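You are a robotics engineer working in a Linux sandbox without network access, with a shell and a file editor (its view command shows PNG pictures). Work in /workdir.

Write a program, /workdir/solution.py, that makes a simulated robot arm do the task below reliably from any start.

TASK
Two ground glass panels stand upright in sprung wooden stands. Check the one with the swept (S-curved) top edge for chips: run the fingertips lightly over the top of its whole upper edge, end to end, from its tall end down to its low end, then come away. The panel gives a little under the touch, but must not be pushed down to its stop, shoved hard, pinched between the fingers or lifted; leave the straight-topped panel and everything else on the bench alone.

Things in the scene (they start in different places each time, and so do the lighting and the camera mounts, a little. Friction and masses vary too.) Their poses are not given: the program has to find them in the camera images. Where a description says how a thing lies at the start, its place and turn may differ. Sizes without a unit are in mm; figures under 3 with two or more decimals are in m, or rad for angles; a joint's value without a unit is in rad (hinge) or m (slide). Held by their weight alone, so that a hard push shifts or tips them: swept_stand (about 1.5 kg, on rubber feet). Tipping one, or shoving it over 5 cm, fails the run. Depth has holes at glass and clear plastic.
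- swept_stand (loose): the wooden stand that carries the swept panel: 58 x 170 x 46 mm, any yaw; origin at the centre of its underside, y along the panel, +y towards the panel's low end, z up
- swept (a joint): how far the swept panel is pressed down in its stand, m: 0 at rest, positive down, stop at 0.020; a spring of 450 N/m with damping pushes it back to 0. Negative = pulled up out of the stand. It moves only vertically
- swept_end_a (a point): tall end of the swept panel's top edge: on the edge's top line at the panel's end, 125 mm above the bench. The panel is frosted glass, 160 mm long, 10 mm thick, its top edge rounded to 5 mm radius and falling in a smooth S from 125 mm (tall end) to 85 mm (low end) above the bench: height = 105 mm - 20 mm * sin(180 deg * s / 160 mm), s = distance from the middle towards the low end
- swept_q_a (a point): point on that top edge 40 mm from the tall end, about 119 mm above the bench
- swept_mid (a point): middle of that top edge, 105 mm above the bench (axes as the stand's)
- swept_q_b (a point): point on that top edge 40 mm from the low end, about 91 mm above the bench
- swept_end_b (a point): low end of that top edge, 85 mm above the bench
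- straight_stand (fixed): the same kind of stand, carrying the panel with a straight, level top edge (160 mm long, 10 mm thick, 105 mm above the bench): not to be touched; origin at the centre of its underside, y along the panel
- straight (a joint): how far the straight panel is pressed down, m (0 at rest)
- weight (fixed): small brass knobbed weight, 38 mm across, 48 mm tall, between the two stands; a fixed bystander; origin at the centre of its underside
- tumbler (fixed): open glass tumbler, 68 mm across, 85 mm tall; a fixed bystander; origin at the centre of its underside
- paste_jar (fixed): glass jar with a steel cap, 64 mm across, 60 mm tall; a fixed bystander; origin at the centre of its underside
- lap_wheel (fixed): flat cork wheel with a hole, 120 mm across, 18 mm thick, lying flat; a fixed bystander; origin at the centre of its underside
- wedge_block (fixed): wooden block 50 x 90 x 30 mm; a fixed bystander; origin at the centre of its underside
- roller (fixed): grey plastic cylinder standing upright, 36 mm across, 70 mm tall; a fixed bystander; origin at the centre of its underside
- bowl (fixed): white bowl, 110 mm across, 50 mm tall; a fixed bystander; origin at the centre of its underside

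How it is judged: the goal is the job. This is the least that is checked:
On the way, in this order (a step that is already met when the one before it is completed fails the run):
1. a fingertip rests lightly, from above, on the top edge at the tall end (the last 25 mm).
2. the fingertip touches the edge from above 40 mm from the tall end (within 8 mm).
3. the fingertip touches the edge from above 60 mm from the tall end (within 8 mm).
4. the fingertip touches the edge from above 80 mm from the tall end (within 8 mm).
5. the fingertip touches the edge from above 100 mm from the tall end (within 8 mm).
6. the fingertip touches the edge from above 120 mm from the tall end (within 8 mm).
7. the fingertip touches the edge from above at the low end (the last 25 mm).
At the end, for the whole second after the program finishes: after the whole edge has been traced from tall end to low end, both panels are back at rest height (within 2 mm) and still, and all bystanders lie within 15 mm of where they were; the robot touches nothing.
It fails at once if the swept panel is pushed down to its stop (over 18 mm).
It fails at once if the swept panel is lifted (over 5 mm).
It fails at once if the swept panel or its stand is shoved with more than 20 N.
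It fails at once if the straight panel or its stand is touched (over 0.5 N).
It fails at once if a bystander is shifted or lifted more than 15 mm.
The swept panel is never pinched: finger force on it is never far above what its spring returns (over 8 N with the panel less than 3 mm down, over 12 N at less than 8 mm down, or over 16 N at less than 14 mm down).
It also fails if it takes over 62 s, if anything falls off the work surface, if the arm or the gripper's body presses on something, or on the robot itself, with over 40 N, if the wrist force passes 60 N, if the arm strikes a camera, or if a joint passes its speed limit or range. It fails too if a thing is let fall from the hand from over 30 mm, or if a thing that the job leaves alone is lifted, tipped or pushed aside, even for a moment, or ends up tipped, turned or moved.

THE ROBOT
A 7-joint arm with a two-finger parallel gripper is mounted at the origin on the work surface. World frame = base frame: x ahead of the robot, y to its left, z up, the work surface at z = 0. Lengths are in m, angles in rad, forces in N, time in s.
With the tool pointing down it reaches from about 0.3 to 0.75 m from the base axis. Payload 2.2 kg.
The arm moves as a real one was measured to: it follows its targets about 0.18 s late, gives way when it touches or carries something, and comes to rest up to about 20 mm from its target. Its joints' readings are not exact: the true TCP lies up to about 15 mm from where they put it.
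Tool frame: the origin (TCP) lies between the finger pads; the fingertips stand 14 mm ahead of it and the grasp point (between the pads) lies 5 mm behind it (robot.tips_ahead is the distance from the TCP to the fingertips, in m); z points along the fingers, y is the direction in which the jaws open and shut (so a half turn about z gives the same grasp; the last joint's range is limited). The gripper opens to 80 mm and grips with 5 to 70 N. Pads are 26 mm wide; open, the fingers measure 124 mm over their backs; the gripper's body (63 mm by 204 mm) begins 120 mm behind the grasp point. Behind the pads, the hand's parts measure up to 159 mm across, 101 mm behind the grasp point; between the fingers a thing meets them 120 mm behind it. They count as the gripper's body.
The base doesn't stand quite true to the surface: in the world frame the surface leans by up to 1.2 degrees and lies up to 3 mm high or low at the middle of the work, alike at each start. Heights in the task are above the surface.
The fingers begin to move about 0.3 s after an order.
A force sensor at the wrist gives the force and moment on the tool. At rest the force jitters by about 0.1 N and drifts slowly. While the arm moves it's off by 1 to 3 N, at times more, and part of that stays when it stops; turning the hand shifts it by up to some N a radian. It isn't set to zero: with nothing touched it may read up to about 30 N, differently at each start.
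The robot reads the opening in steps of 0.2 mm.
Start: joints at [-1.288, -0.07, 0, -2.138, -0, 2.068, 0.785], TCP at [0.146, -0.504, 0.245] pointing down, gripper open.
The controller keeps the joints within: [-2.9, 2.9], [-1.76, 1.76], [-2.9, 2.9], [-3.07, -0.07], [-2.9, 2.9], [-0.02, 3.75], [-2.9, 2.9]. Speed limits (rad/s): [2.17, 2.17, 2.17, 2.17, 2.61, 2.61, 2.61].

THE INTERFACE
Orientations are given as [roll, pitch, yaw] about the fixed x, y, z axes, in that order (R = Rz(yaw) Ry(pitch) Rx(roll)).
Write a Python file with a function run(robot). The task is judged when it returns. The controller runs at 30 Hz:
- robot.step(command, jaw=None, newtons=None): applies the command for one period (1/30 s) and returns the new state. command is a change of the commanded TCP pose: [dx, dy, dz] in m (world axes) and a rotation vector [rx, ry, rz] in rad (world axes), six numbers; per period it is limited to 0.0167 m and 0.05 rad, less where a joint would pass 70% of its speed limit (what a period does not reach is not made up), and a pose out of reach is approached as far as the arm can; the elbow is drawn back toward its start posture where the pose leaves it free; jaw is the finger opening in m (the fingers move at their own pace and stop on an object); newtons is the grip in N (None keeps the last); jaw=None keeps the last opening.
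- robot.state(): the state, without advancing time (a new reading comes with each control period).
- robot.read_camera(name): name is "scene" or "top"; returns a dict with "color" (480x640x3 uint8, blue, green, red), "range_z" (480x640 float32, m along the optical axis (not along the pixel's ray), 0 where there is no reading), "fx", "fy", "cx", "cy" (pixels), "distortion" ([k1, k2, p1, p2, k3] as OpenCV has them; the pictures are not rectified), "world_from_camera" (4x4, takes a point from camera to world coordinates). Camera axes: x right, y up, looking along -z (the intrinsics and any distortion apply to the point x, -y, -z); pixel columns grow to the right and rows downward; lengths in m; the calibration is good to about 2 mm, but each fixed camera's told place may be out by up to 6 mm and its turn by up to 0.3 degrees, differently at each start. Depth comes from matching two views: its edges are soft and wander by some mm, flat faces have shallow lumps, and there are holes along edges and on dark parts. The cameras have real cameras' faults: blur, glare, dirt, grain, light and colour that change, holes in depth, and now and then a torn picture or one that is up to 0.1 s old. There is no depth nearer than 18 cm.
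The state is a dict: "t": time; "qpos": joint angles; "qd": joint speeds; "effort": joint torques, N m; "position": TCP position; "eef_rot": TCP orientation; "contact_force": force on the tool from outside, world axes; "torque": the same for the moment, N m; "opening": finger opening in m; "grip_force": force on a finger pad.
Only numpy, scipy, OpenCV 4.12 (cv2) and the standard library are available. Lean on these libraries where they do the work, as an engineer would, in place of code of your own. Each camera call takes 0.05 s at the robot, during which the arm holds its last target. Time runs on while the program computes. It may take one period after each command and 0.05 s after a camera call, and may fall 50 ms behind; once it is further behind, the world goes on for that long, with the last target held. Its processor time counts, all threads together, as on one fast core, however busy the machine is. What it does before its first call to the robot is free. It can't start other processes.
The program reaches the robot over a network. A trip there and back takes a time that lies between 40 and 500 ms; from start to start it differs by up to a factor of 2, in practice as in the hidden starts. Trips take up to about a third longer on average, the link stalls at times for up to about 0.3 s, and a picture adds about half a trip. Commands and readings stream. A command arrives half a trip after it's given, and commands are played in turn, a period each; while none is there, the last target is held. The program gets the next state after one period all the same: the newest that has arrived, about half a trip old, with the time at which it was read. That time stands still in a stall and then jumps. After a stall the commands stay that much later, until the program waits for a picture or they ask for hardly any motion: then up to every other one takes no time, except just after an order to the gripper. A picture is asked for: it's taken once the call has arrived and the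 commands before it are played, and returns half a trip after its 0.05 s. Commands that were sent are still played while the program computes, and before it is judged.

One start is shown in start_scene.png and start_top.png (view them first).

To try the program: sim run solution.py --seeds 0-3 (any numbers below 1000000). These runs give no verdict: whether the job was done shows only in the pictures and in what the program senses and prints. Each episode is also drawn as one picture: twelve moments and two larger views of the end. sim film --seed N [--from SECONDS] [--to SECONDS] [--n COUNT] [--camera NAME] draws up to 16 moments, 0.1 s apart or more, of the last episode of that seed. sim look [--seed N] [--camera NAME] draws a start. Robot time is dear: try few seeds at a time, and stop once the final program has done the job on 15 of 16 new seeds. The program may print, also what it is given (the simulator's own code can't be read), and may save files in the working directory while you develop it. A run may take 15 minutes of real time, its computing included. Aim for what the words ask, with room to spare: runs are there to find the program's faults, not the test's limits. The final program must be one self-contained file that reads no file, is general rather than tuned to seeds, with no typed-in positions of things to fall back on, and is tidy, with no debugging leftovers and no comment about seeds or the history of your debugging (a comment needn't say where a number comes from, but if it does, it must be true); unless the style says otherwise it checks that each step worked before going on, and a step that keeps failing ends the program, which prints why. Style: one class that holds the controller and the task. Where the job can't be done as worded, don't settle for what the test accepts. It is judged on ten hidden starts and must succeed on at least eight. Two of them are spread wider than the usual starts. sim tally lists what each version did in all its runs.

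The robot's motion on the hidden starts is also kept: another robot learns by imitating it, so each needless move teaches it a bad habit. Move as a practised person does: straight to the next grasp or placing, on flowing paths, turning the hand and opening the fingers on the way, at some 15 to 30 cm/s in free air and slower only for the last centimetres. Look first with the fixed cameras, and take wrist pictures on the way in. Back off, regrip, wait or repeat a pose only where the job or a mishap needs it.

View /workdir/start_scene.png

View /workdir/start_top.png

```bash
cd /workdir; ls -la; sim --help; sim run --help; sim look --help; sim film --help; nproc; python3 -c "import matplotlib; print(matplotlib.__version__)"
```

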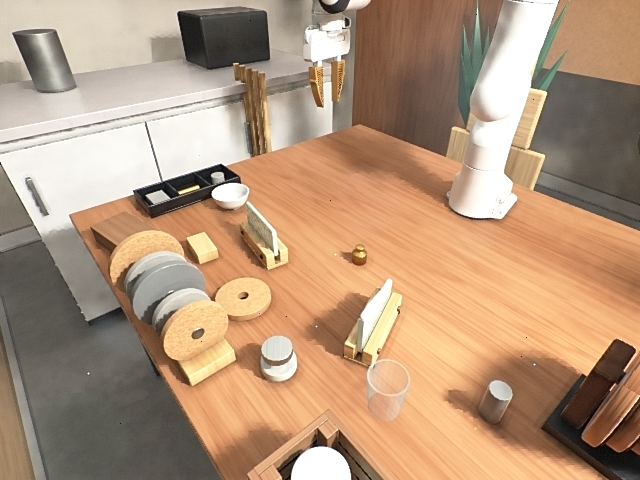

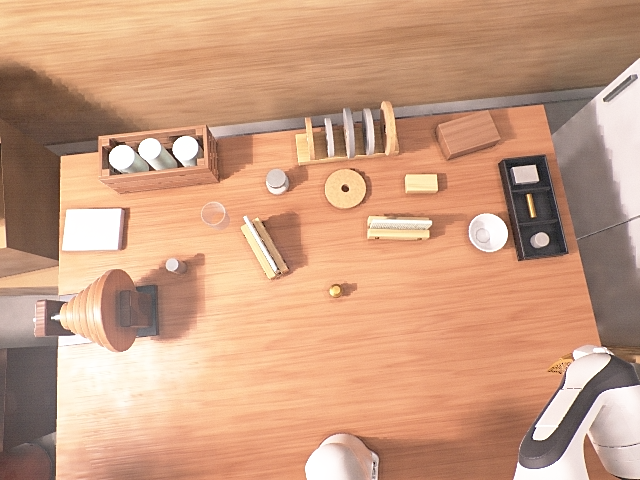

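```text
total 916
drwxr-xr-x  3 agent agent   4096 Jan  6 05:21 .
drwxr-xr-x 23 root  root    4096 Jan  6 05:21 ..
drwxr-xr-x  2 agent agent   4096 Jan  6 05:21 pics
-rw-r--r--  1 agent agent 471807 Jan  1  1970 start_scene.png
-rw-r--r--  1 agent agent 446676 Jan  1  1970 start_top.png
usage: sim [-h] {run,look,film,tally} ...

positional arguments:
  {run,look,film,tally}

options:
  -h, --help            show this help message and exit
usage: sim run [-h] [--seeds SEEDS] [--film] program

positional arguments:
  program

options:
  -h, --help     show this help message and exit
  --seeds SEEDS
  --film
usage: sim look [-h] [--seed SEED] [--camera CAMERA]

options:
  -h, --help       show this help message and exit
  --seed SEED
  --camera CAMERA
usage: sim film [-h] [--seed SEED] [--from START] [--to STOP] [--n N]
                [--camera CAMERA]

options:
  -h, --help       show this help message and exit
  --seed SEED
  --from START
  --to STOP
  --n N
  --camera CAMERA
4
Traceback (most recent call last):
  File "<string>", line 1, in <module>
    import matplotlib; print(matplotlib.__version__)
    ^^^^^^^^^^^^^^^^^
ModuleNotFoundError: No module named 'matplotlib'
```

```bash
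cd /workdir; mkdir -p data; cat > cap.py <<'E'
import pickle, time, os, numpy as np
def run(robot):
    s=robot.state()
    d={'state':s,'top':[],'scene':[]}
    for i in range(3):
        for c in ('top','scene'):
            d[c].append(robot.read_camera(c))
    n=len(os.listdir('data'))
    pickle.dump(d,open(f'data/c{n}.pkl','wb'))
    print(n,s,robot.state()['t'],robot.tips_ahead,[a for a in dir(robot) if a[0]!='_'])
    for c in ('top','scene'):
        print({k:v for k,v in d[c][0].items() if k not in('color','range_z')})
E
sim run cap.py --seeds 0-7; ls data pics
```

```text
seed 0: ran (3.33 s)
  peaks (forces smoothed over 0.04 s; joint_speed as a share of its limit): {'wrist_N': 0.08, 'joint_speed': 0.0}
  printed:
    3 {'t': 0.0, 'qpos': array([-1.28802232e+00, -7.08571581e-02,  4.22422776e-05, -2.14205420e+00,
           -2.03870106e-07,  2.06790453e+00,  7.85041565e-01]), 'qd': array([-8.09079160e-04, -5.87434190e-05, -4.60939998e-04,  3.08400312e-04,
            5.12799725e-04,  1.28166247e-03,  6.35541808e-05]), 'effort': array([ 2.29144792e-01, -2.82113927e+01,  1.74574798e-01,  2.30628633e+01,
            5.74024631e-01,  2.48947992e+00, -9.12365711e-03]), 'position': array([ 0.14607077, -0.50264341,  0.24361004]), 'eef_rot': array([ 3.14158935,  0.00329251, -1.28802166]), 'contact_force': array([  3.50137463,   6.76522645, -11.33402388]), 'torque': array([ 0.21743158, -0.00442437,  0.06114791]), 'grip_force': 0.0, 'opening': 0.08058} 1.9333 0.014 ['IKError', 'read_camera', 'state', 'step', 'tips_ahead']
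    {'fx': 431.4, 'fy': 430.9333333333333, 'cx': 329.1466666666667, 'cy': 240.1, 'distortion': array([-5.457e-02,  6.415e-02,  2.800e-04, -1.000e-05, -2.073e-02]), 'world_from_camera': array([[-0.02401164,  0.9750032 , -0.22088956,  0.32250626],
           [-0.99968921, -0.02193615,  0.01184466, -0.01730703],
           [ 0.00670311,  0.22110532,  0.9752269 ,  1.21303753],
           [ 0.        ,  0.        ,  0.        ,  1.        ]])}
    {'fx': 386.35, 'fy': 385.81, 'cx': 326.08, 'cy': 248.81, 'distortion': array([0., 0., 0., 0., 0.]), 'world_from_camera': array([[-0.77011505, -0.3969521 ,  0.49935142,  0.98299095],
           [ 0.6378642 , -0.48804736,  0.5957676 ,  0.48821765],
           [ 0.00721594,  0.77732799,  0.62905415,  0.6218732 ],
           [ 0.        ,  0.        ,  0.        ,  1.        ]])}
seed 1: ran (2.75 s)
  peaks (forces smoothed over 0.04 s; joint_speed as a share of its limit): {'wrist_N': 0.08, 'joint_speed': 0.0}
  printed:
    2 {'t': 0.0, 'qpos': array([-1.28799564e+00, -7.08327110e-02,  5.04039994e-06, -2.14208075e+00,
            7.33173669e-06,  2.06797509e+00,  7.84988838e-01]), 'qd': array([-0.00067165,  0.00029027,  0.00133203,  0.0011214 ,  0.00063077,
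            0.00056832,  0.00033279]), 'effort': array([ 2.30272757e-01, -2.82029996e+01,  1.78609682e-01,  2.30728543e+01,
            5.81501126e-01,  2.49270347e+00, -9.25507098e-03]), 'position': array([ 0.14606957, -0.50265207,  0.24359107]), 'eef_rot': array([-3.14158654,  0.00327295, -1.28798295]), 'contact_force': array([ 1.01728532, -6.42411659, -2.92194679]), 'torque': array([ 0.01865375, -0.02122629,  0.02399818]), 'grip_force': 0.0, 'opening': 0.08058} 1.3833 0.014 ['IKError', 'read_camera', 'state', 'step', 'tips_ahead']
    {'fx': 431.4, 'fy': 430.9333333333333, 'cx': 329.1466666666667, 'cy': 240.1, 'distortion': array([-5.457e-02,  6.415e-02,  2.800e-04, -1.000e-05, -2.073e-02]), 'world_from_camera': array([[-3.84312827e-02,  9.72811227e-01, -2.28388602e-01,
             3.05125648e-01],
           [-9.99260853e-01, -3.76164812e-02,  7.92132841e-03,
            -6.54729410e-03],
           [-8.85218333e-04,  2.28524216e-01,  9.73537826e-01,
             1.23410600e+00],
           [ 0.00000000e+00,  0.00000000e+00,  0.00000000e+00,
             1.00000000e+00]])}
    {'fx': 386.35, 'fy': 385.81, 'cx': 326.08, 'cy': 248.81, 'distortion': array([0., 0., 0., 0., 0.]), 'world_from_camera': array([[-0.74739981, -0.40819116,  0.52418842,  0.98555641],
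           [ 0.66435757, -0.46482892,  0.5852889 ,  0.46646365],
           [ 0.00474818,  0.78569335,  0.61859794,  0.58367448],
           [ 0.        ,  0.        ,  0.        ,  1.        ]])}
seed 2: ran (2.85 s)
  peaks (forces smoothed over 0.04 s; joint_speed as a share of its limit): {'wrist_N': 0.08, 'joint_speed': 0.0}
  printed:
    1 {'t': 0.0, 'qpos': array([-1.28795974e+00, -7.08317979e-02,  2.21972432e-05, -2.14205668e+00,
           -2.16909750e-05,  2.06799649e+00,  7.85006616e-01]), 'qd': array([ 7.16521986e-04,  6.65224035e-04,  8.80552798e-04, -3.76723910e-04,
            5.14753959e-04,  8.88057635e-05,  4.22952944e-05]), 'effort': array([ 2.28993377e-01, -2.82107036e+01,  1.66065484e-01,  2.30627717e+01,
            5.76324019e-01,  2.49004955e+00, -1.82021556e-02]), 'position': array([ 0.1460945 , -0.50266169,  0.24360361]), 'eef_rot': array([ 3.14157203,  0.0032284 , -1.28793387]), 'contact_force': array([-0.26147059, -2.46884789, -9.719801  ]), 'torque': array([ 0.045967  , -0.1424719 ,  0.03262485]), 'grip_force': 0.0, 'opening': 0.08058} 1.4833 0.014 ['IKError', 'read_camera', 'state', 'step', 'tips_ahead']
    {'fx': 431.4, 'fy': 430.9333333333333, 'cx': 329.1466666666667, 'cy': 240.1, 'distortion': array([-5.457e-02,  6.415e-02,  2.800e-04, -1.000e-05, -2.073e-02]), 'world_from_camera': array([[-0.09525859,  0.96994333, -0.22391013,  0.316586  ],
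           [-0.99537924, -0.09008075,  0.03325084,  0.01045422],
           [ 0.01208144,  0.22604293,  0.97404242,  1.23919639],
           [ 0.        ,  0.        ,  0.        ,  1.        ]])}
    {'fx': 386.35, 'fy': 385.81, 'cx': 326.08, 'cy': 248.81, 'distortion': array([0., 0., 0., 0., 0.]), 'world_from_camera': array([[-0.7649114 , -0.40746879,  0.49887849,  1.00221404],
           [ 0.64378523, -0.45806793,  0.61295543,  0.49424736],
           [-0.02123997,  0.79002719,  0.61270376,  0.60747359],
           [ 0.        ,  0.        ,  0.        ,  1.        ]])}
seed 3: ran (2.81 s)
  peaks (forces smoothed over 0.04 s; joint_speed as a share of its limit): {'wrist_N': 0.08, 'joint_speed': 0.0}
  printed:
    0 {'t': 0.0, 'qpos': array([-1.28798561e+00, -7.08365977e-02, -4.44646165e-06, -2.14205972e+00,
            4.32346338e-05,  2.06796103e+00,  7.85015028e-01]), 'qd': array([ 2.25973325e-04,  8.50699466e-04,  1.31905621e-04, -1.57915116e-04,
            5.94523962e-05, -7.16828329e-04, -8.02583633e-05]), 'effort': array([ 2.37514592e-01, -2.82071194e+01,  1.70447445e-01,  2.30551067e+01,
            5.76105813e-01,  2.49492114e+00, -7.50338859e-03]), 'position': array([ 0.14607885, -0.50265436,  0.24360163]), 'eef_rot': array([-3.14155445,  0.00326208, -1.28802569]), 'contact_force': array([ 3.18551087, -0.02326262,  0.2770675 ]), 'torque': array([-0.00662072, -0.04729048,  0.01638942]), 'grip_force': 0.0, 'opening': 0.08058} 1.4417 0.014 ['IKError', 'read_camera', 'state', 'step', 'tips_ahead']
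    {'fx': 431.4, 'fy': 430.9333333333333, 'cx': 329.1466666666667, 'cy': 240.1, 'distortion': array([-5.457e-02,  6.415e-02,  2.800e-04, -1.000e-05, -2.073e-02]), 'world_from_camera': array([[ 0.08977643,  0.97683781, -0.19423718,  0.32962136],
           [-0.99582886,  0.09122886, -0.00147328, -0.00633562],
           [ 0.01628088,  0.19355925,  0.98095349,  1.24017837],
           [ 0.        ,  0.        ,  0.        ,  1.        ]])}
    {'fx': 386.35, 'fy': 385.81, 'cx': 326.08, 'cy': 248.81, 'distortion': array([0., 0., 0., 0., 0.]), 'world_from_camera': array([[-0.7608606 , -0.40765186,  0.50488723,  1.00144588],
           [ 0.64886548, -0.46829286,  0.59972942,  0.47881858],
           [-0.00804573,  0.78391438,  0.62081681,  0.60889024],
           [ 0.        ,  0.        ,  0.        ,  1.        ]])}
seed 4: ran (2.54 s)
  peaks (forces smoothed over 0.04 s; joint_speed as a share of its limit): {'wrist_N': 0.08, 'joint_speed': 0.0}
  printed:
    4 {'t': 0.0, 'qpos': array([-1.28798936e+00, -7.08315879e-02,  1.46644312e-05, -2.14203833e+00,
            1.28963124e-05,  2.06795922e+00,  7.84957139e-01]), 'qd': array([-1.41020515e-04, -8.68611921e-05, -1.14077018e-04,  5.30039253e-04,
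            4.19884076e-04, -3.33271844e-04, -8.26949936e-05]), 'effort': array([ 2.32005397e-01, -2.82174962e+01,  1.67380323e-01,  2.30643109e+01,
            5.72287673e-01,  2.50109894e+00, -2.02353906e-02]), 'position': array([ 0.14608219, -0.5026615 ,  0.24360877]), 'eef_rot': array([-3.14158224,  0.00324752, -1.28793802]), 'contact_force': array([-7.91616344, -0.65258208, -2.39998694]), 'torque': array([-0.02315627,  0.20895343,  0.08765323]), 'grip_force': 0.0, 'opening': 0.08058} 1.1917 0.014 ['IKError', 'read_camera', 'state', 'step', 'tips_ahead']
    {'fx': 431.4, 'fy': 430.9333333333333, 'cx': 329.1466666666667, 'cy': 240.1, 'distortion': array([-5.457e-02,  6.415e-02,  2.800e-04, -1.000e-05, -2.073e-02]), 'world_from_camera': array([[ 0.08158689,  0.9700695 , -0.22871106,  0.30620222],
           [-0.99658822,  0.08227454, -0.00654321, -0.01961959],
           [ 0.01246973,  0.22846459,  0.97347236,  1.23760482],
           [ 0.        ,  0.        ,  0.        ,  1.        ]])}
    {'fx': 386.35, 'fy': 385.81, 'cx': 326.08, 'cy': 248.81, 'distortion': array([0., 0., 0., 0., 0.]), 'world_from_camera': array([[-0.74413332, -0.40762038,  0.52925534,  0.99901446],
           [ 0.66798861, -0.44508904,  0.59639497,  0.50389734],
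           [-0.00753699,  0.79733391,  0.60349136,  0.60832218],
           [ 0.        ,  0.        ,  0.        ,  1.        ]])}
seed 5: ran (2.75 s)
  peaks (forces smoothed over 0.04 s; joint_speed as a share of its limit): {'wrist_N': 0.08, 'joint_speed': 0.0}
  printed:
    7 {'t': 0.0, 'qpos': array([-1.28798360e+00, -7.08598735e-02,  7.72812745e-06, -2.14210040e+00,
            1.79638194e-05,  2.06792570e+00,  7.84949060e-01]), 'qd': array([-0.00033025, -0.00050258,  0.00060314,  0.00029375,  0.00047369,
           -0.00133029, -0.00062756]), 'effort': array([ 2.35506151e-01, -2.82195347e+01,  1.75072761e-01,  2.30512433e+01,
            5.70773113e-01,  2.48796513e+00, -5.69854714e-03]), 'position': array([ 0.14607352, -0.5026297 ,  0.24359188]), 'eef_rot': array([-3.14157727,  0.00331482, -1.28793352]), 'contact_force': array([ 1.56290726, -7.96264482, -1.55158852]), 'torque': array([-0.52993941, -0.04744557, -0.26409489]), 'grip_force': 0.0, 'opening': 0.08058} 1.3917 0.014 ['IKError', 'read_camera', 'state', 'step', 'tips_ahead']
    {'fx': 431.4, 'fy': 430.9333333333333, 'cx': 329.1466666666667, 'cy': 240.1, 'distortion': array([-5.457e-02,  6.415e-02,  2.800e-04, -1.000e-05, -2.073e-02]), 'world_from_camera': array([[-0.09984312,  0.97101102, -0.21718416,  0.31502523],
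           [-0.99498334, -0.09605482,  0.02795759,  0.00521565],
           [ 0.00628554,  0.21888599,  0.9757302 ,  1.22500374],
           [ 0.        ,  0.        ,  0.        ,  1.        ]])}
    {'fx': 386.35, 'fy': 385.81, 'cx': 326.08, 'cy': 248.81, 'distortion': array([0., 0., 0., 0., 0.]), 'world_from_camera': array([[-0.78591414, -0.36960399,  0.49571348,  0.98923871],
           [ 0.6180635 , -0.49334817,  0.61204991,  0.47588759],
           [ 0.01834325,  0.78740109,  0.61616804,  0.60781845],
           [ 0.        ,  0.        ,  0.        ,  1.        ]])}
seed 6: ran (2.7 s)
  peaks (forces smoothed over 0.04 s; joint_speed as a share of its limit): {'wrist_N': 0.08, 'joint_speed': 0.0}
  printed:
    5 {'t': 0.0, 'qpos': array([-1.28802472e+00, -7.08642549e-02,  6.76461048e-06, -2.14207116e+00,
           -3.05561910e-05,  2.06799189e+00,  7.84995215e-01]), 'qd': array([ 1.92647342e-04, -1.60430658e-04,  1.74704721e-05,  5.99551920e-04,
            2.50726827e-04, -3.90687855e-04,  6.30294039e-06]), 'effort': array([ 2.39123180e-01, -2.82034345e+01,  1.74932989e-01,  2.30643689e+01,
            5.67064402e-01,  2.49435176e+00, -1.51149916e-02]), 'position': array([ 0.14605109, -0.5026697 ,  0.24361349]), 'eef_rot': array([ 3.14156538,  0.00321502, -1.28799861]), 'contact_force': array([-3.54613135,  8.9915327 ,  1.00386294]), 'torque': array([ 0.2896817 ,  0.14033291, -0.23228734]), 'grip_force': 0.0, 'opening': 0.08058} 1.3417 0.014 ['IKError', 'read_camera', 'state', 'step', 'tips_ahead']
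    {'fx': 431.4, 'fy': 430.9333333333333, 'cx': 329.1466666666667, 'cy': 240.1, 'distortion': array([-5.457e-02,  6.415e-02,  2.800e-04, -1.000e-05, -2.073e-02]), 'world_from_camera': array([[ 0.02416465,  0.9784096 , -0.20525771,  0.3422064 ],
           [-0.99959395,  0.02674835,  0.00982183, -0.02076044],
           [ 0.01510008,  0.20493702,  0.97865868,  1.22748177],
           [ 0.        ,  0.        ,  0.        ,  1.        ]])}
    {'fx': 386.35, 'fy': 385.81, 'cx': 326.08, 'cy': 248.81, 'distortion': array([0., 0., 0., 0., 0.]), 'world_from_camera': array([[-7.59238439e-01, -4.09849954e-01,  5.05549214e-01,
             9.84609152e-01],
           [ 6.50812229e-01, -4.77343473e-01,  5.90412273e-01,
             4.82352986e-01],
           [-6.59825676e-04,  7.77281303e-01,  6.29152876e-01,
             6.14456374e-01],
           [ 0.00000000e+00,  0.00000000e+00,  0.00000000e+00,
             1.00000000e+00]])}
seed 7: ran (2.63 s)
  peaks (forces smoothed over 0.04 s; joint_speed as a share of its limit): {'wrist_N': 0.08, 'joint_speed': 0.0}
  printed:
    6 {'t': 0.0, 'qpos': array([-1.28801494e+00, -7.08306781e-02,  1.08079026e-06, -2.14211064e+00,
            1.31113555e-05,  2.06793434e+00,  7.84993812e-01]), 'qd': array([ 0.00017324,  0.00041296,  0.00108858, -0.00023019,  0.00040576,
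            0.00022264, -0.00043462]), 'effort': array([ 2.46366665e-01, -2.82165234e+01,  1.60973916e-01,  2.30721359e+01,
            5.71670563e-01,  2.48045645e+00, -8.50677973e-03]), 'position': array([ 0.14605227, -0.50263147,  0.24357261]), 'eef_rot': array([-3.14158121,  0.00334563, -1.28801393]), 'contact_force': array([ 1.88747428, -6.31700357,  0.70372338]), 'torque': array([-0.1585343 , -0.04545894, -0.04307909]), 'grip_force': 0.0, 'opening': 0.08058} 1.275 0.014 ['IKError', 'read_camera', 'state', 'step', 'tips_ahead']
    {'fx': 431.4, 'fy': 430.9333333333333, 'cx': 329.1466666666667, 'cy': 240.1, 'distortion': array([-5.457e-02,  6.415e-02,  2.800e-04, -1.000e-05, -2.073e-02]), 'world_from_camera': array([[ 0.10203276,  0.96704748, -0.23325626,  0.30182708],
           [-0.99465534,  0.10290303, -0.00846843, -0.01611595],
           [ 0.01581341,  0.23287364,  0.97237843,  1.21822601],
           [ 0.        ,  0.        ,  0.        ,  1.        ]])}
    {'fx': 386.35, 'fy': 385.81, 'cx': 326.08, 'cy': 248.81, 'distortion': array([0., 0., 0., 0., 0.]), 'world_from_camera': array([[-0.76618835, -0.40251581,  0.50093556,  0.97700807],
           [ 0.64229654, -0.45509979,  0.61671658,  0.4706904 ],
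           [-0.0202625 ,  0.79427024,  0.60722666,  0.58302663],
           [ 0.        ,  0.        ,  0.        ,  1.        ]])}
8 run
data:
c0.pkl
c1.pkl
c2.pkl
c3.pkl
c4.pkl
c5.pkl
c6.pkl
c7.pkl

pics:
```

```bash
cd /workdir; cat > v.py <<'E'
import pickle, numpy as np, cv2
def cloud(c):
    h,w=c['range_z'].shape
    u,v=np.meshgrid(np.arange(w),np.arange(h))
    K=np.array([[c['fx'],0,c['cx']],[0,c['fy'],c['cy']],[0,0,1]])
    n=cv2.undistortPoints(np.stack([u,v],-1).reshape(-1,1,2).astype(np.float32),K,c['distortion']).reshape(h,w,2)
    z=c['range_z']
    p=np.stack([n[...,0]*z,-n[...,1]*z,-z],-1)
    T=c['world_from_camera']
    return p@T[:3,:3].T+T[:3,3]
if __name__=='__main__':
  for cam,sl in (('top',np.s_[130:350,160:520]),('scene',np.s_[180:400,160:520])):
    rows=[]
    for i in range(8):
        d=pickle.load(open(f'data/c{i}.pkl','rb'))
        c=d[cam][0]; P=cloud(c)
        H=cv2.applyColorMap(np.clip((P[...,2]+.02)/.16*255,0,255).astype(np.uint8),cv2.COLORMAP_TURBO); H[c['range_z']==0]=0
        rows.append(np.hstack([c['color'][sl],H[sl]]))
    cv2.imwrite(f'pics/{cam}.png',cv2.resize(np.hstack([np.vstack(rows[:4]),np.vstack(rows[4:])]),None,fx=1.3,fy=1.3))
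E
python3 v.py
```

View /workdir/pics/top.png

View /workdir/pics/scene.png

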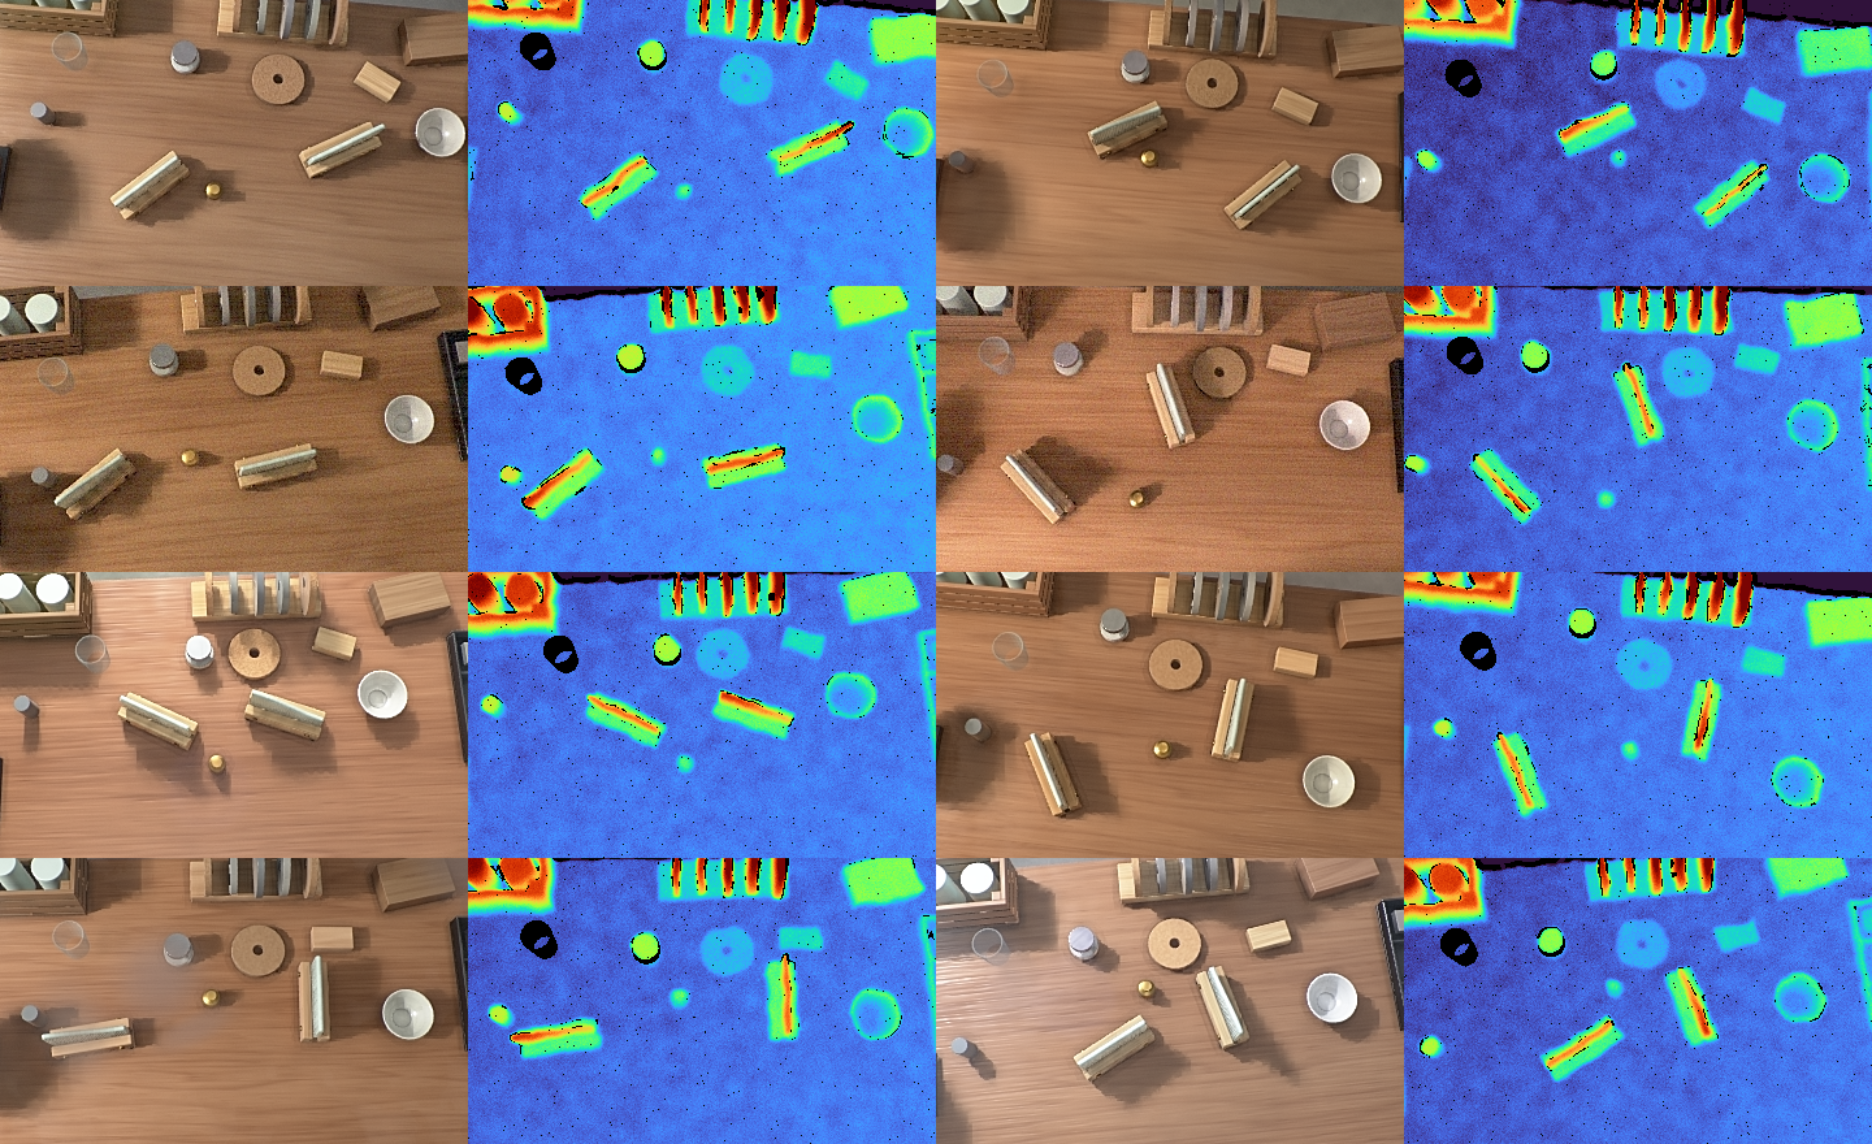

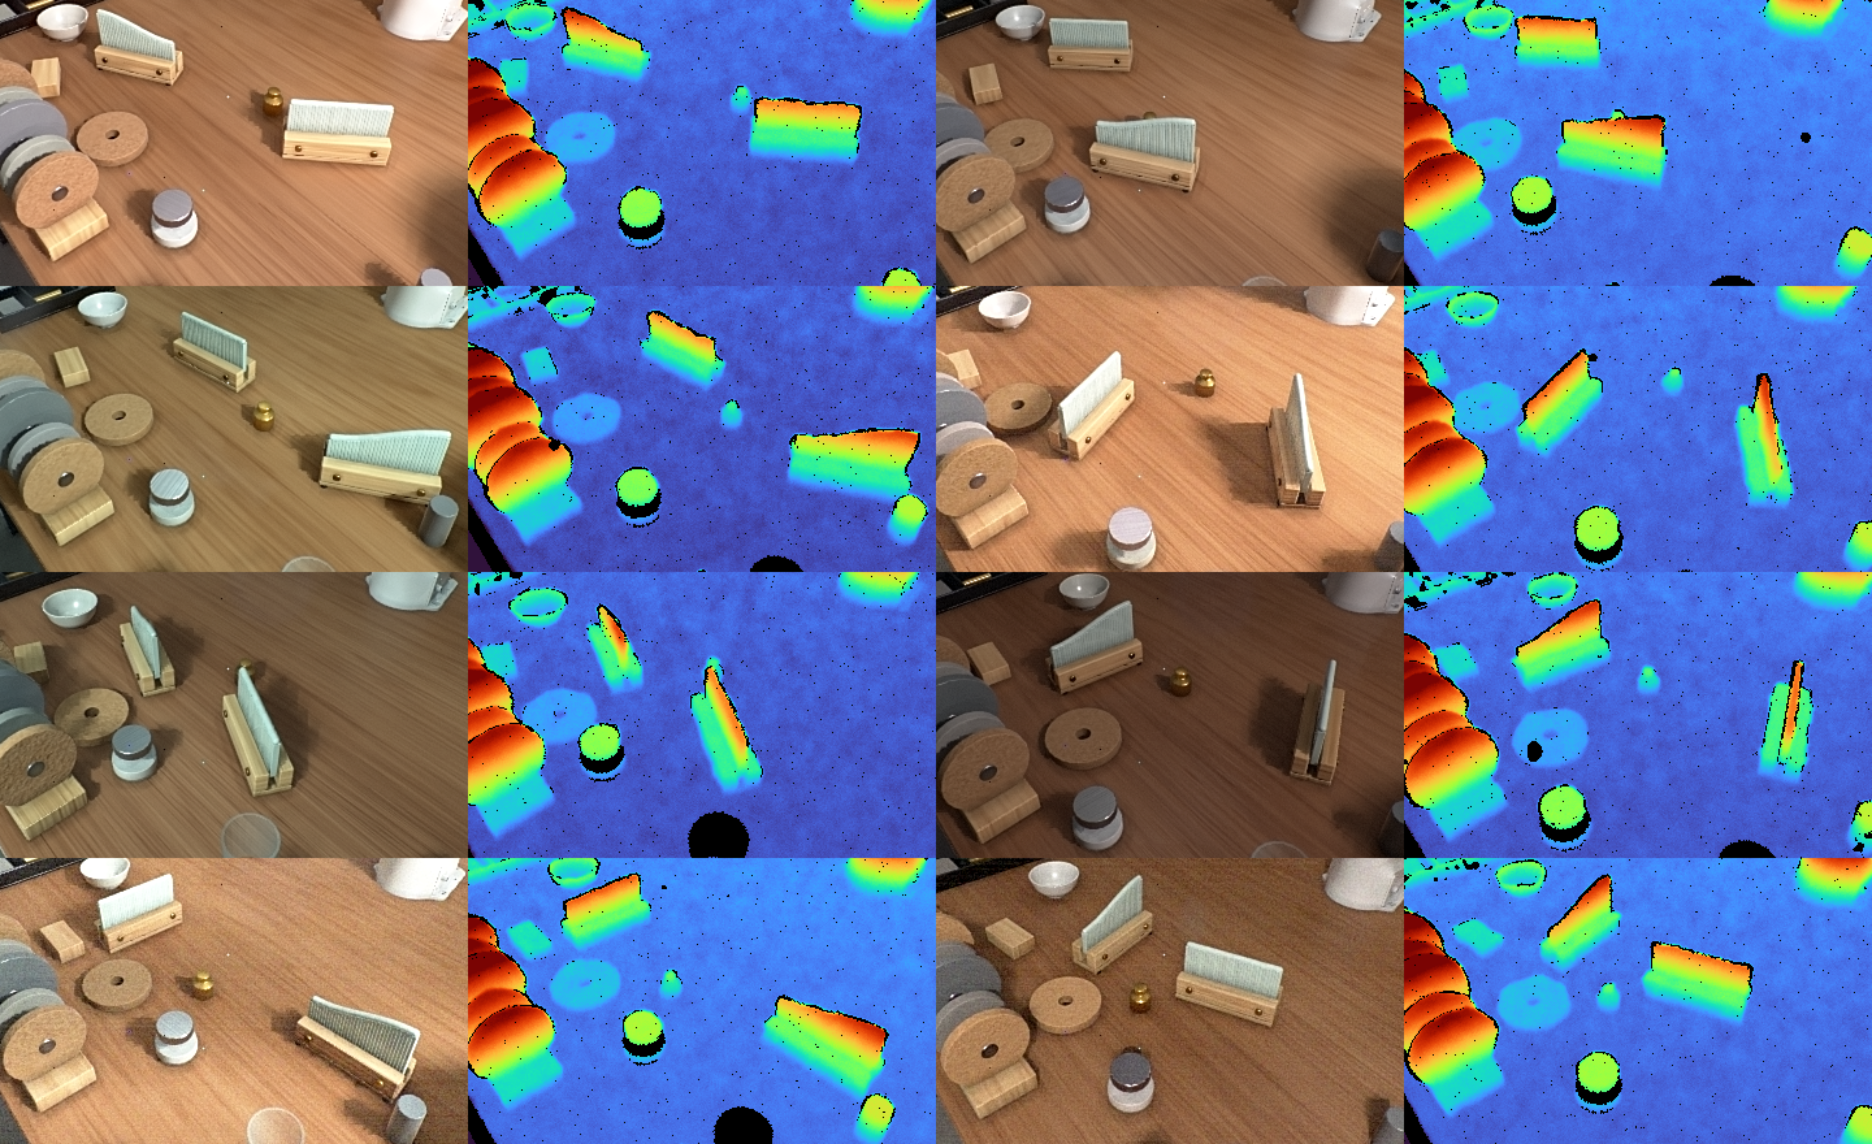

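```bash
cd /workdir; cat > per.py <<'E'
import numpy as np, cv2
from scipy import ndimage
from scipy.optimize import least_squares
from v import cloud
def bench(P,ok):
    p=P[::6,::6][ok[::6,::6]]
    r=np.hypot(p[:,0],p[:,1])
    p=p[(r>.2)&(p[:,0]>.15)&(p[:,0]<.75)&(abs(p[:,1])<.5)&(abs(p[:,2])<.04)]
    A=np.c_[p[:,:2],np.ones(len(p))]; keep=np.ones(len(p),bool)
    for tol in (.015,.008,.005,.004):
        c=np.linalg.lstsq(A[keep],p[keep,2],rcond=None)[0]; keep=abs(A@c-p[:,2])<tol
    return c
def level(P,c):
    n=np.array([-c[0],-c[1],1]);n/=np.linalg.norm(n)
    x=np.array([1,0,c[0]]);x/=np.linalg.norm(x)
    R=np.c_[x,np.cross(n,x),n]
    return (P-[0,0,c[2]])@R
def box(q):
    return np.linalg.norm(np.maximum(q,0),axis=1)+np.minimum(q.max(1),0)
def local(p,x):
    c,s=np.cos(x[2]),np.sin(x[2]);d=p[:,:2]-x[:2]
    return d@[c,s],d@[-s,c],p[:,2]
def dist(x,p,amp):
    s,w,z=local(p,x)
    st=box(np.c_[abs(s)-.085,abs(w)-.029,z-.046])
    top=.105-amp*np.sin(np.pi*np.clip(s,-.08,.08)/.16)
    pn=box(np.c_[abs(s)-.075,abs(w),z-top+.005])-.005
    return np.minimum(st,pn)
if __name__=='__main__':
  import pickle,time
  ims=[]
  for i in range(8):
    d=pickle.load(open(f'data/c{i}.pkl','rb'))
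    L={}
    for cam in('top','scene'):
      for k in range(3):
        c=d[cam][k];P=cloud(c);ok=c['range_z']>0;pl=bench(P,ok);Q=level(P,pl);Q[~ok]=0;L[cam,k]=Q
      print(i,cam,np.round(pl*1000,1))
    Q=L['top',0]
    lab,n=ndimage.label(ndimage.binary_closing((Q[...,2]>.07)&(Q[...,2]<.14),iterations=1))
    for j in range(1,n+1):
        p=Q[lab==j];p=p[p[:,2]>.07]
        if len(p)<60: continue
        m=p[:,:2].mean(0);u,sv,vt=np.linalg.svd(p[:,:2]-m,full_matrices=False);sv/=len(p)**.5
        if not(.03<sv[0]<.06 and sv[1]<.01 and .25<np.hypot(*m)<.75):continue
        x0=np.r_[m,np.arctan2(vt[0,1],vt[0,0])]
        row=[]
        for cam in('top','scene'):
          for k in range(3):
            q=L[cam,k].reshape(-1,3);q=q[(q[:,2]>.015)&(q[:,2]<.14)];s,w,z=local(q,x0);q=q[(abs(s)<.11)&(abs(w)<.045)]
            r=least_squares(lambda x:dist(x,q,x[3]),np.r_[x0,0],loss='cauchy',f_scale=.003,x_scale=[1,1,10,1])
            if k==0:print('   ',cam,len(q),np.round(r.x*1000,1),round(np.median(abs(r.fun))*1000,2))
            else: print('       ',np.round(r.x*1000,1))
          s,w,z=local(q,r.x);im=np.zeros((150,360,3),np.uint8)
          for a,b,cc in zip(s,w,z):
              im[int(145-cc*1000),int(np.clip(120+a*1000,0,359))]=255;im[int(145-cc*1000),int(np.clip(300+b*1000,0,359))]=255
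          cv2.rectangle(im,(271,99),(329,145),(0,0,255));cv2.rectangle(im,(295,40),(305,99),(0,0,255));cv2.rectangle(im,(35,99),(205,145),(0,0,255))
          row.append(im)
        ims.append(np.hstack(row))
  print(len(ims));cv2.imwrite('pics/fit.png',np.hstack([np.vstack(ims[:8]),np.vstack(ims[8:16])]))
E
python3 per.py
```

View /workdir/pics/fit.png

```text
0 top [ -7.  -12.4   6.8]
0 scene [ -4.6 -10.4   0.3]
    top 1340 [ 582.4 -270.1 2077.7   14.5] 2.15
        [ 583.3 -271.9 2079.9   12.5]
        [ 582.  -270.6 2088.6   11.7]
    scene 2099 [ 581.5 -268.3 2074.9   18.5] 1.32
        [ 580.9 -268.2 2072.9   24.2]
        [ 581.2 -267.3 2073.9   15.6]
    top 1348 [ 462.1  139.9 2320.1    5.2] 2.05
        [ 462.9  138.2 2313.8    5. ]
        [ 462.1  139.3 2303.4    4.8]
    scene 3333 [ 460.7  142.7 2327.9   -3.4] 1.11
        [ 4.6090e+02  1.4240e+02  2.3327e+03 -8.0000e-01]
        [ 460.9  142.8 2330.6   -2.6]
1 top [-2.7 -8.7  9.2]
1 scene [-5.3 -3.  -2.3]
    top 1388 [ 501.9 -143.5 1712.4    6.4] 1.94
        [ 501.4 -143.8 1707.     7.1]
        [ 501.5 -142.4 1708.    -6. ]
    scene 1966 [ 502.  -138.8 1700.8    3.2] 2.3
        [ 5.0300e+02 -1.4000e+02  1.7006e+03  3.0000e-01]
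        [ 502.9 -140.  1718.     2.5]
    top 1481 [ 497.8  248.  2192.3  -14.9] 1.69
        [ 498.   249.7 2195.7  -16.3]
        [ 497.9  248.6 2186.   -15. ]
    scene 4047 [ 490.5  251.7 2185.3  -21.7] 0.96
        [ 490.2  251.9 2177.5  -18.5]
        [ 490.6  251.4 2179.6  -19.2]
2 top [-6.4 -3.5  6. ]
2 scene [-4.5 -6.  -0.7]
    top 1320 [  584.5  -158.7 -1927.3    25.5] 1.48
        [  584.7  -158.1 -1941.2    15.1]
        [  585.7  -157.8 -1933.8    25.2]
    scene 1436 [  591.3  -167.1 -1928.7    14.9] 1.16
        [  591.8  -166.6 -1926.     15.6]
        [  591.5  -166.6 -1921.4    17.1]
    top 1336 [  583.4   122.  -2050.9     3.8] 1.85
        [  583.1   122.7 -2042.7     4.4]
        [  582.7   121.3 -2058.4     4.4]
    scene 2539 [ 5.8910e+02  1.1280e+02 -2.0499e+03  1.0000e-01] 0.87
        [ 5.8900e+02  1.1290e+02 -2.0453e+03  4.0000e-01]
        [ 5.8870e+02  1.1250e+02 -2.0464e+03  3.0000e-01]
3 top [-5.9 -7.7  3.6]
3 scene [-9.9 -5.3 10.2]
    top 1407 [ 5.8890e+02 -2.3580e+02  3.1091e+03  1.8000e+00] 1.8
        [ 589.  -235.  3114.4   -3.8]
        [ 5.9020e+02 -2.3620e+02  3.1248e+03  1.8000e+00]
    scene 2225 [ 575.6 -236.4 3123.5    3.8] 1.35
        [ 577.  -236.5 3113.9    4. ]
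        [ 577.5 -236.  3121.1    3.3]
    top 1482 [  516.8   247.5 -1420.5    21.2] 1.78
        [  517.1   248.  -1412.5    21. ]
        [  517.3   246.2 -1418.     20.1]
    scene 4013 [  517.5   241.4 -1428.8    21.3] 1.67
        [  517.5   241.1 -1428.3    20.3]
        [  517.5   241.7 -1427.1    20.8]
4 top [-8.4 -9.1 -1. ]
4 scene [-8.9 -8.   9. ]
    top 1345 [ 620.6   53.2 2126.7  -17.4] 1.63
        [ 620.6   53.9 2100.   -17.1]
        [ 620.1   54.1 2102.7  -19.7]
    scene 3302 [ 622.    55.7 2122.3  -21.9] 0.96
        [ 621.9   55.5 2114.2  -23.4]
        [ 626.5   56.8 2024.5  -23.4]
    top 1270 [ 499.8 -255.2 2336.3    9.6] 1.98
        [ 498.7 -254.2 2347.7  -14.6]
        [ 500.  -254.3 2330.     0. ]
    scene 2069 [ 501.9 -252.9 2324.6   -2.9] 1.57
        [ 502.2 -252.6 2334.9   -3.4]
        [ 501.7 -251.7 2317.4   -3.8]
5 top [ -5.1 -12.9   2.3]
5 scene [-3.6 -9.   3.1]
    top 1334 [  649.7   -63.8 -2799.6     4.5] 1.84
        [  650.2   -64.6 -2790.9     5.7]
        [  649.5   -64.  -2806.1    -6.5]
    scene 2520 [ 6.5140e+02 -6.0700e+01 -2.8077e+03  1.4000e+00] 1.08
        [ 6.518e+02 -6.080e+01 -2.804e+03  1.200e+00]
        [ 6.5170e+02 -6.0800e+01 -2.8052e+03  1.1000e+00]
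    top 1362 [  463.9   219.7 -2344.5   -26.1] 2.05
        [  464.3   219.  -2339.9   -12.6]
        [  463.6   218.9 -2325.6   -13.8]
    scene 2581 [  469.    219.6 -2332.5   -20.1] 1.05
        [  468.8   219.7 -2343.1   -21.2]
        [  468.6   219.8 -2344.2   -20.3]
6 top [-1.8 -9.   3.8]
6 scene [-8.6 -7.9  3.3]
    top 1250 [ 597.2 -174.5 2993.2  -16.4] 2.09
        [ 598.6 -175.3 2994.7  -13.3]
        [ 598.8 -174.9 2989.8  -13.2]
    scene 2645 [ 589.1 -172.  3012.8  -21.2] 1.29
        [ 588.6 -172.1 3007.6  -22. ]
        [ 588.3 -171.7 3008.7  -20.6]
    top 1440 [  437.5   201.8 -2627.6    -7.6] 2.03
        [  438.1   201.2 -2651.5    -5.1]
        [  439.    202.  -2621.7    -6.9]
    scene 2139 [ 4.3310e+02  2.0330e+02 -2.6179e+03 -7.0000e-01] 1.06
        [ 4.3250e+02  2.0340e+02 -2.6256e+03 -3.0000e-01]
        [ 4.3210e+02  2.0390e+02 -2.6372e+03 -2.3000e+00]
7 top [-6.7 -9.1  1.9]
7 scene [ -7.6 -10.5   6.2]
    top 1376 [  557.2  -171.7 -2923.    -22. ] 1.73
        [  558.   -172.2 -2929.6   -16.7]
        [  557.6  -171.4 -2907.5   -24.1]
    scene 2085 [  558.1  -172.9 -2889.7   -21. ] 1.1
        [  557.3  -172.8 -2875.6   -20.6]
        [  557.5  -173.2 -2883.5   -20.8]
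    top 1405 [ 487.8   70.9 2059.     5.3] 1.91
        [ 489.4   69.9 2063.2   -6.9]
        [ 489.1   69.8 2052.8    3.8]
    scene 3146 [ 491.2   66.7 2059.2    2.3] 1.09
        [ 491.6   66.8 2064.3   -4.5]
        [ 491.6   67.2 2061.9   -2.2]
16
```

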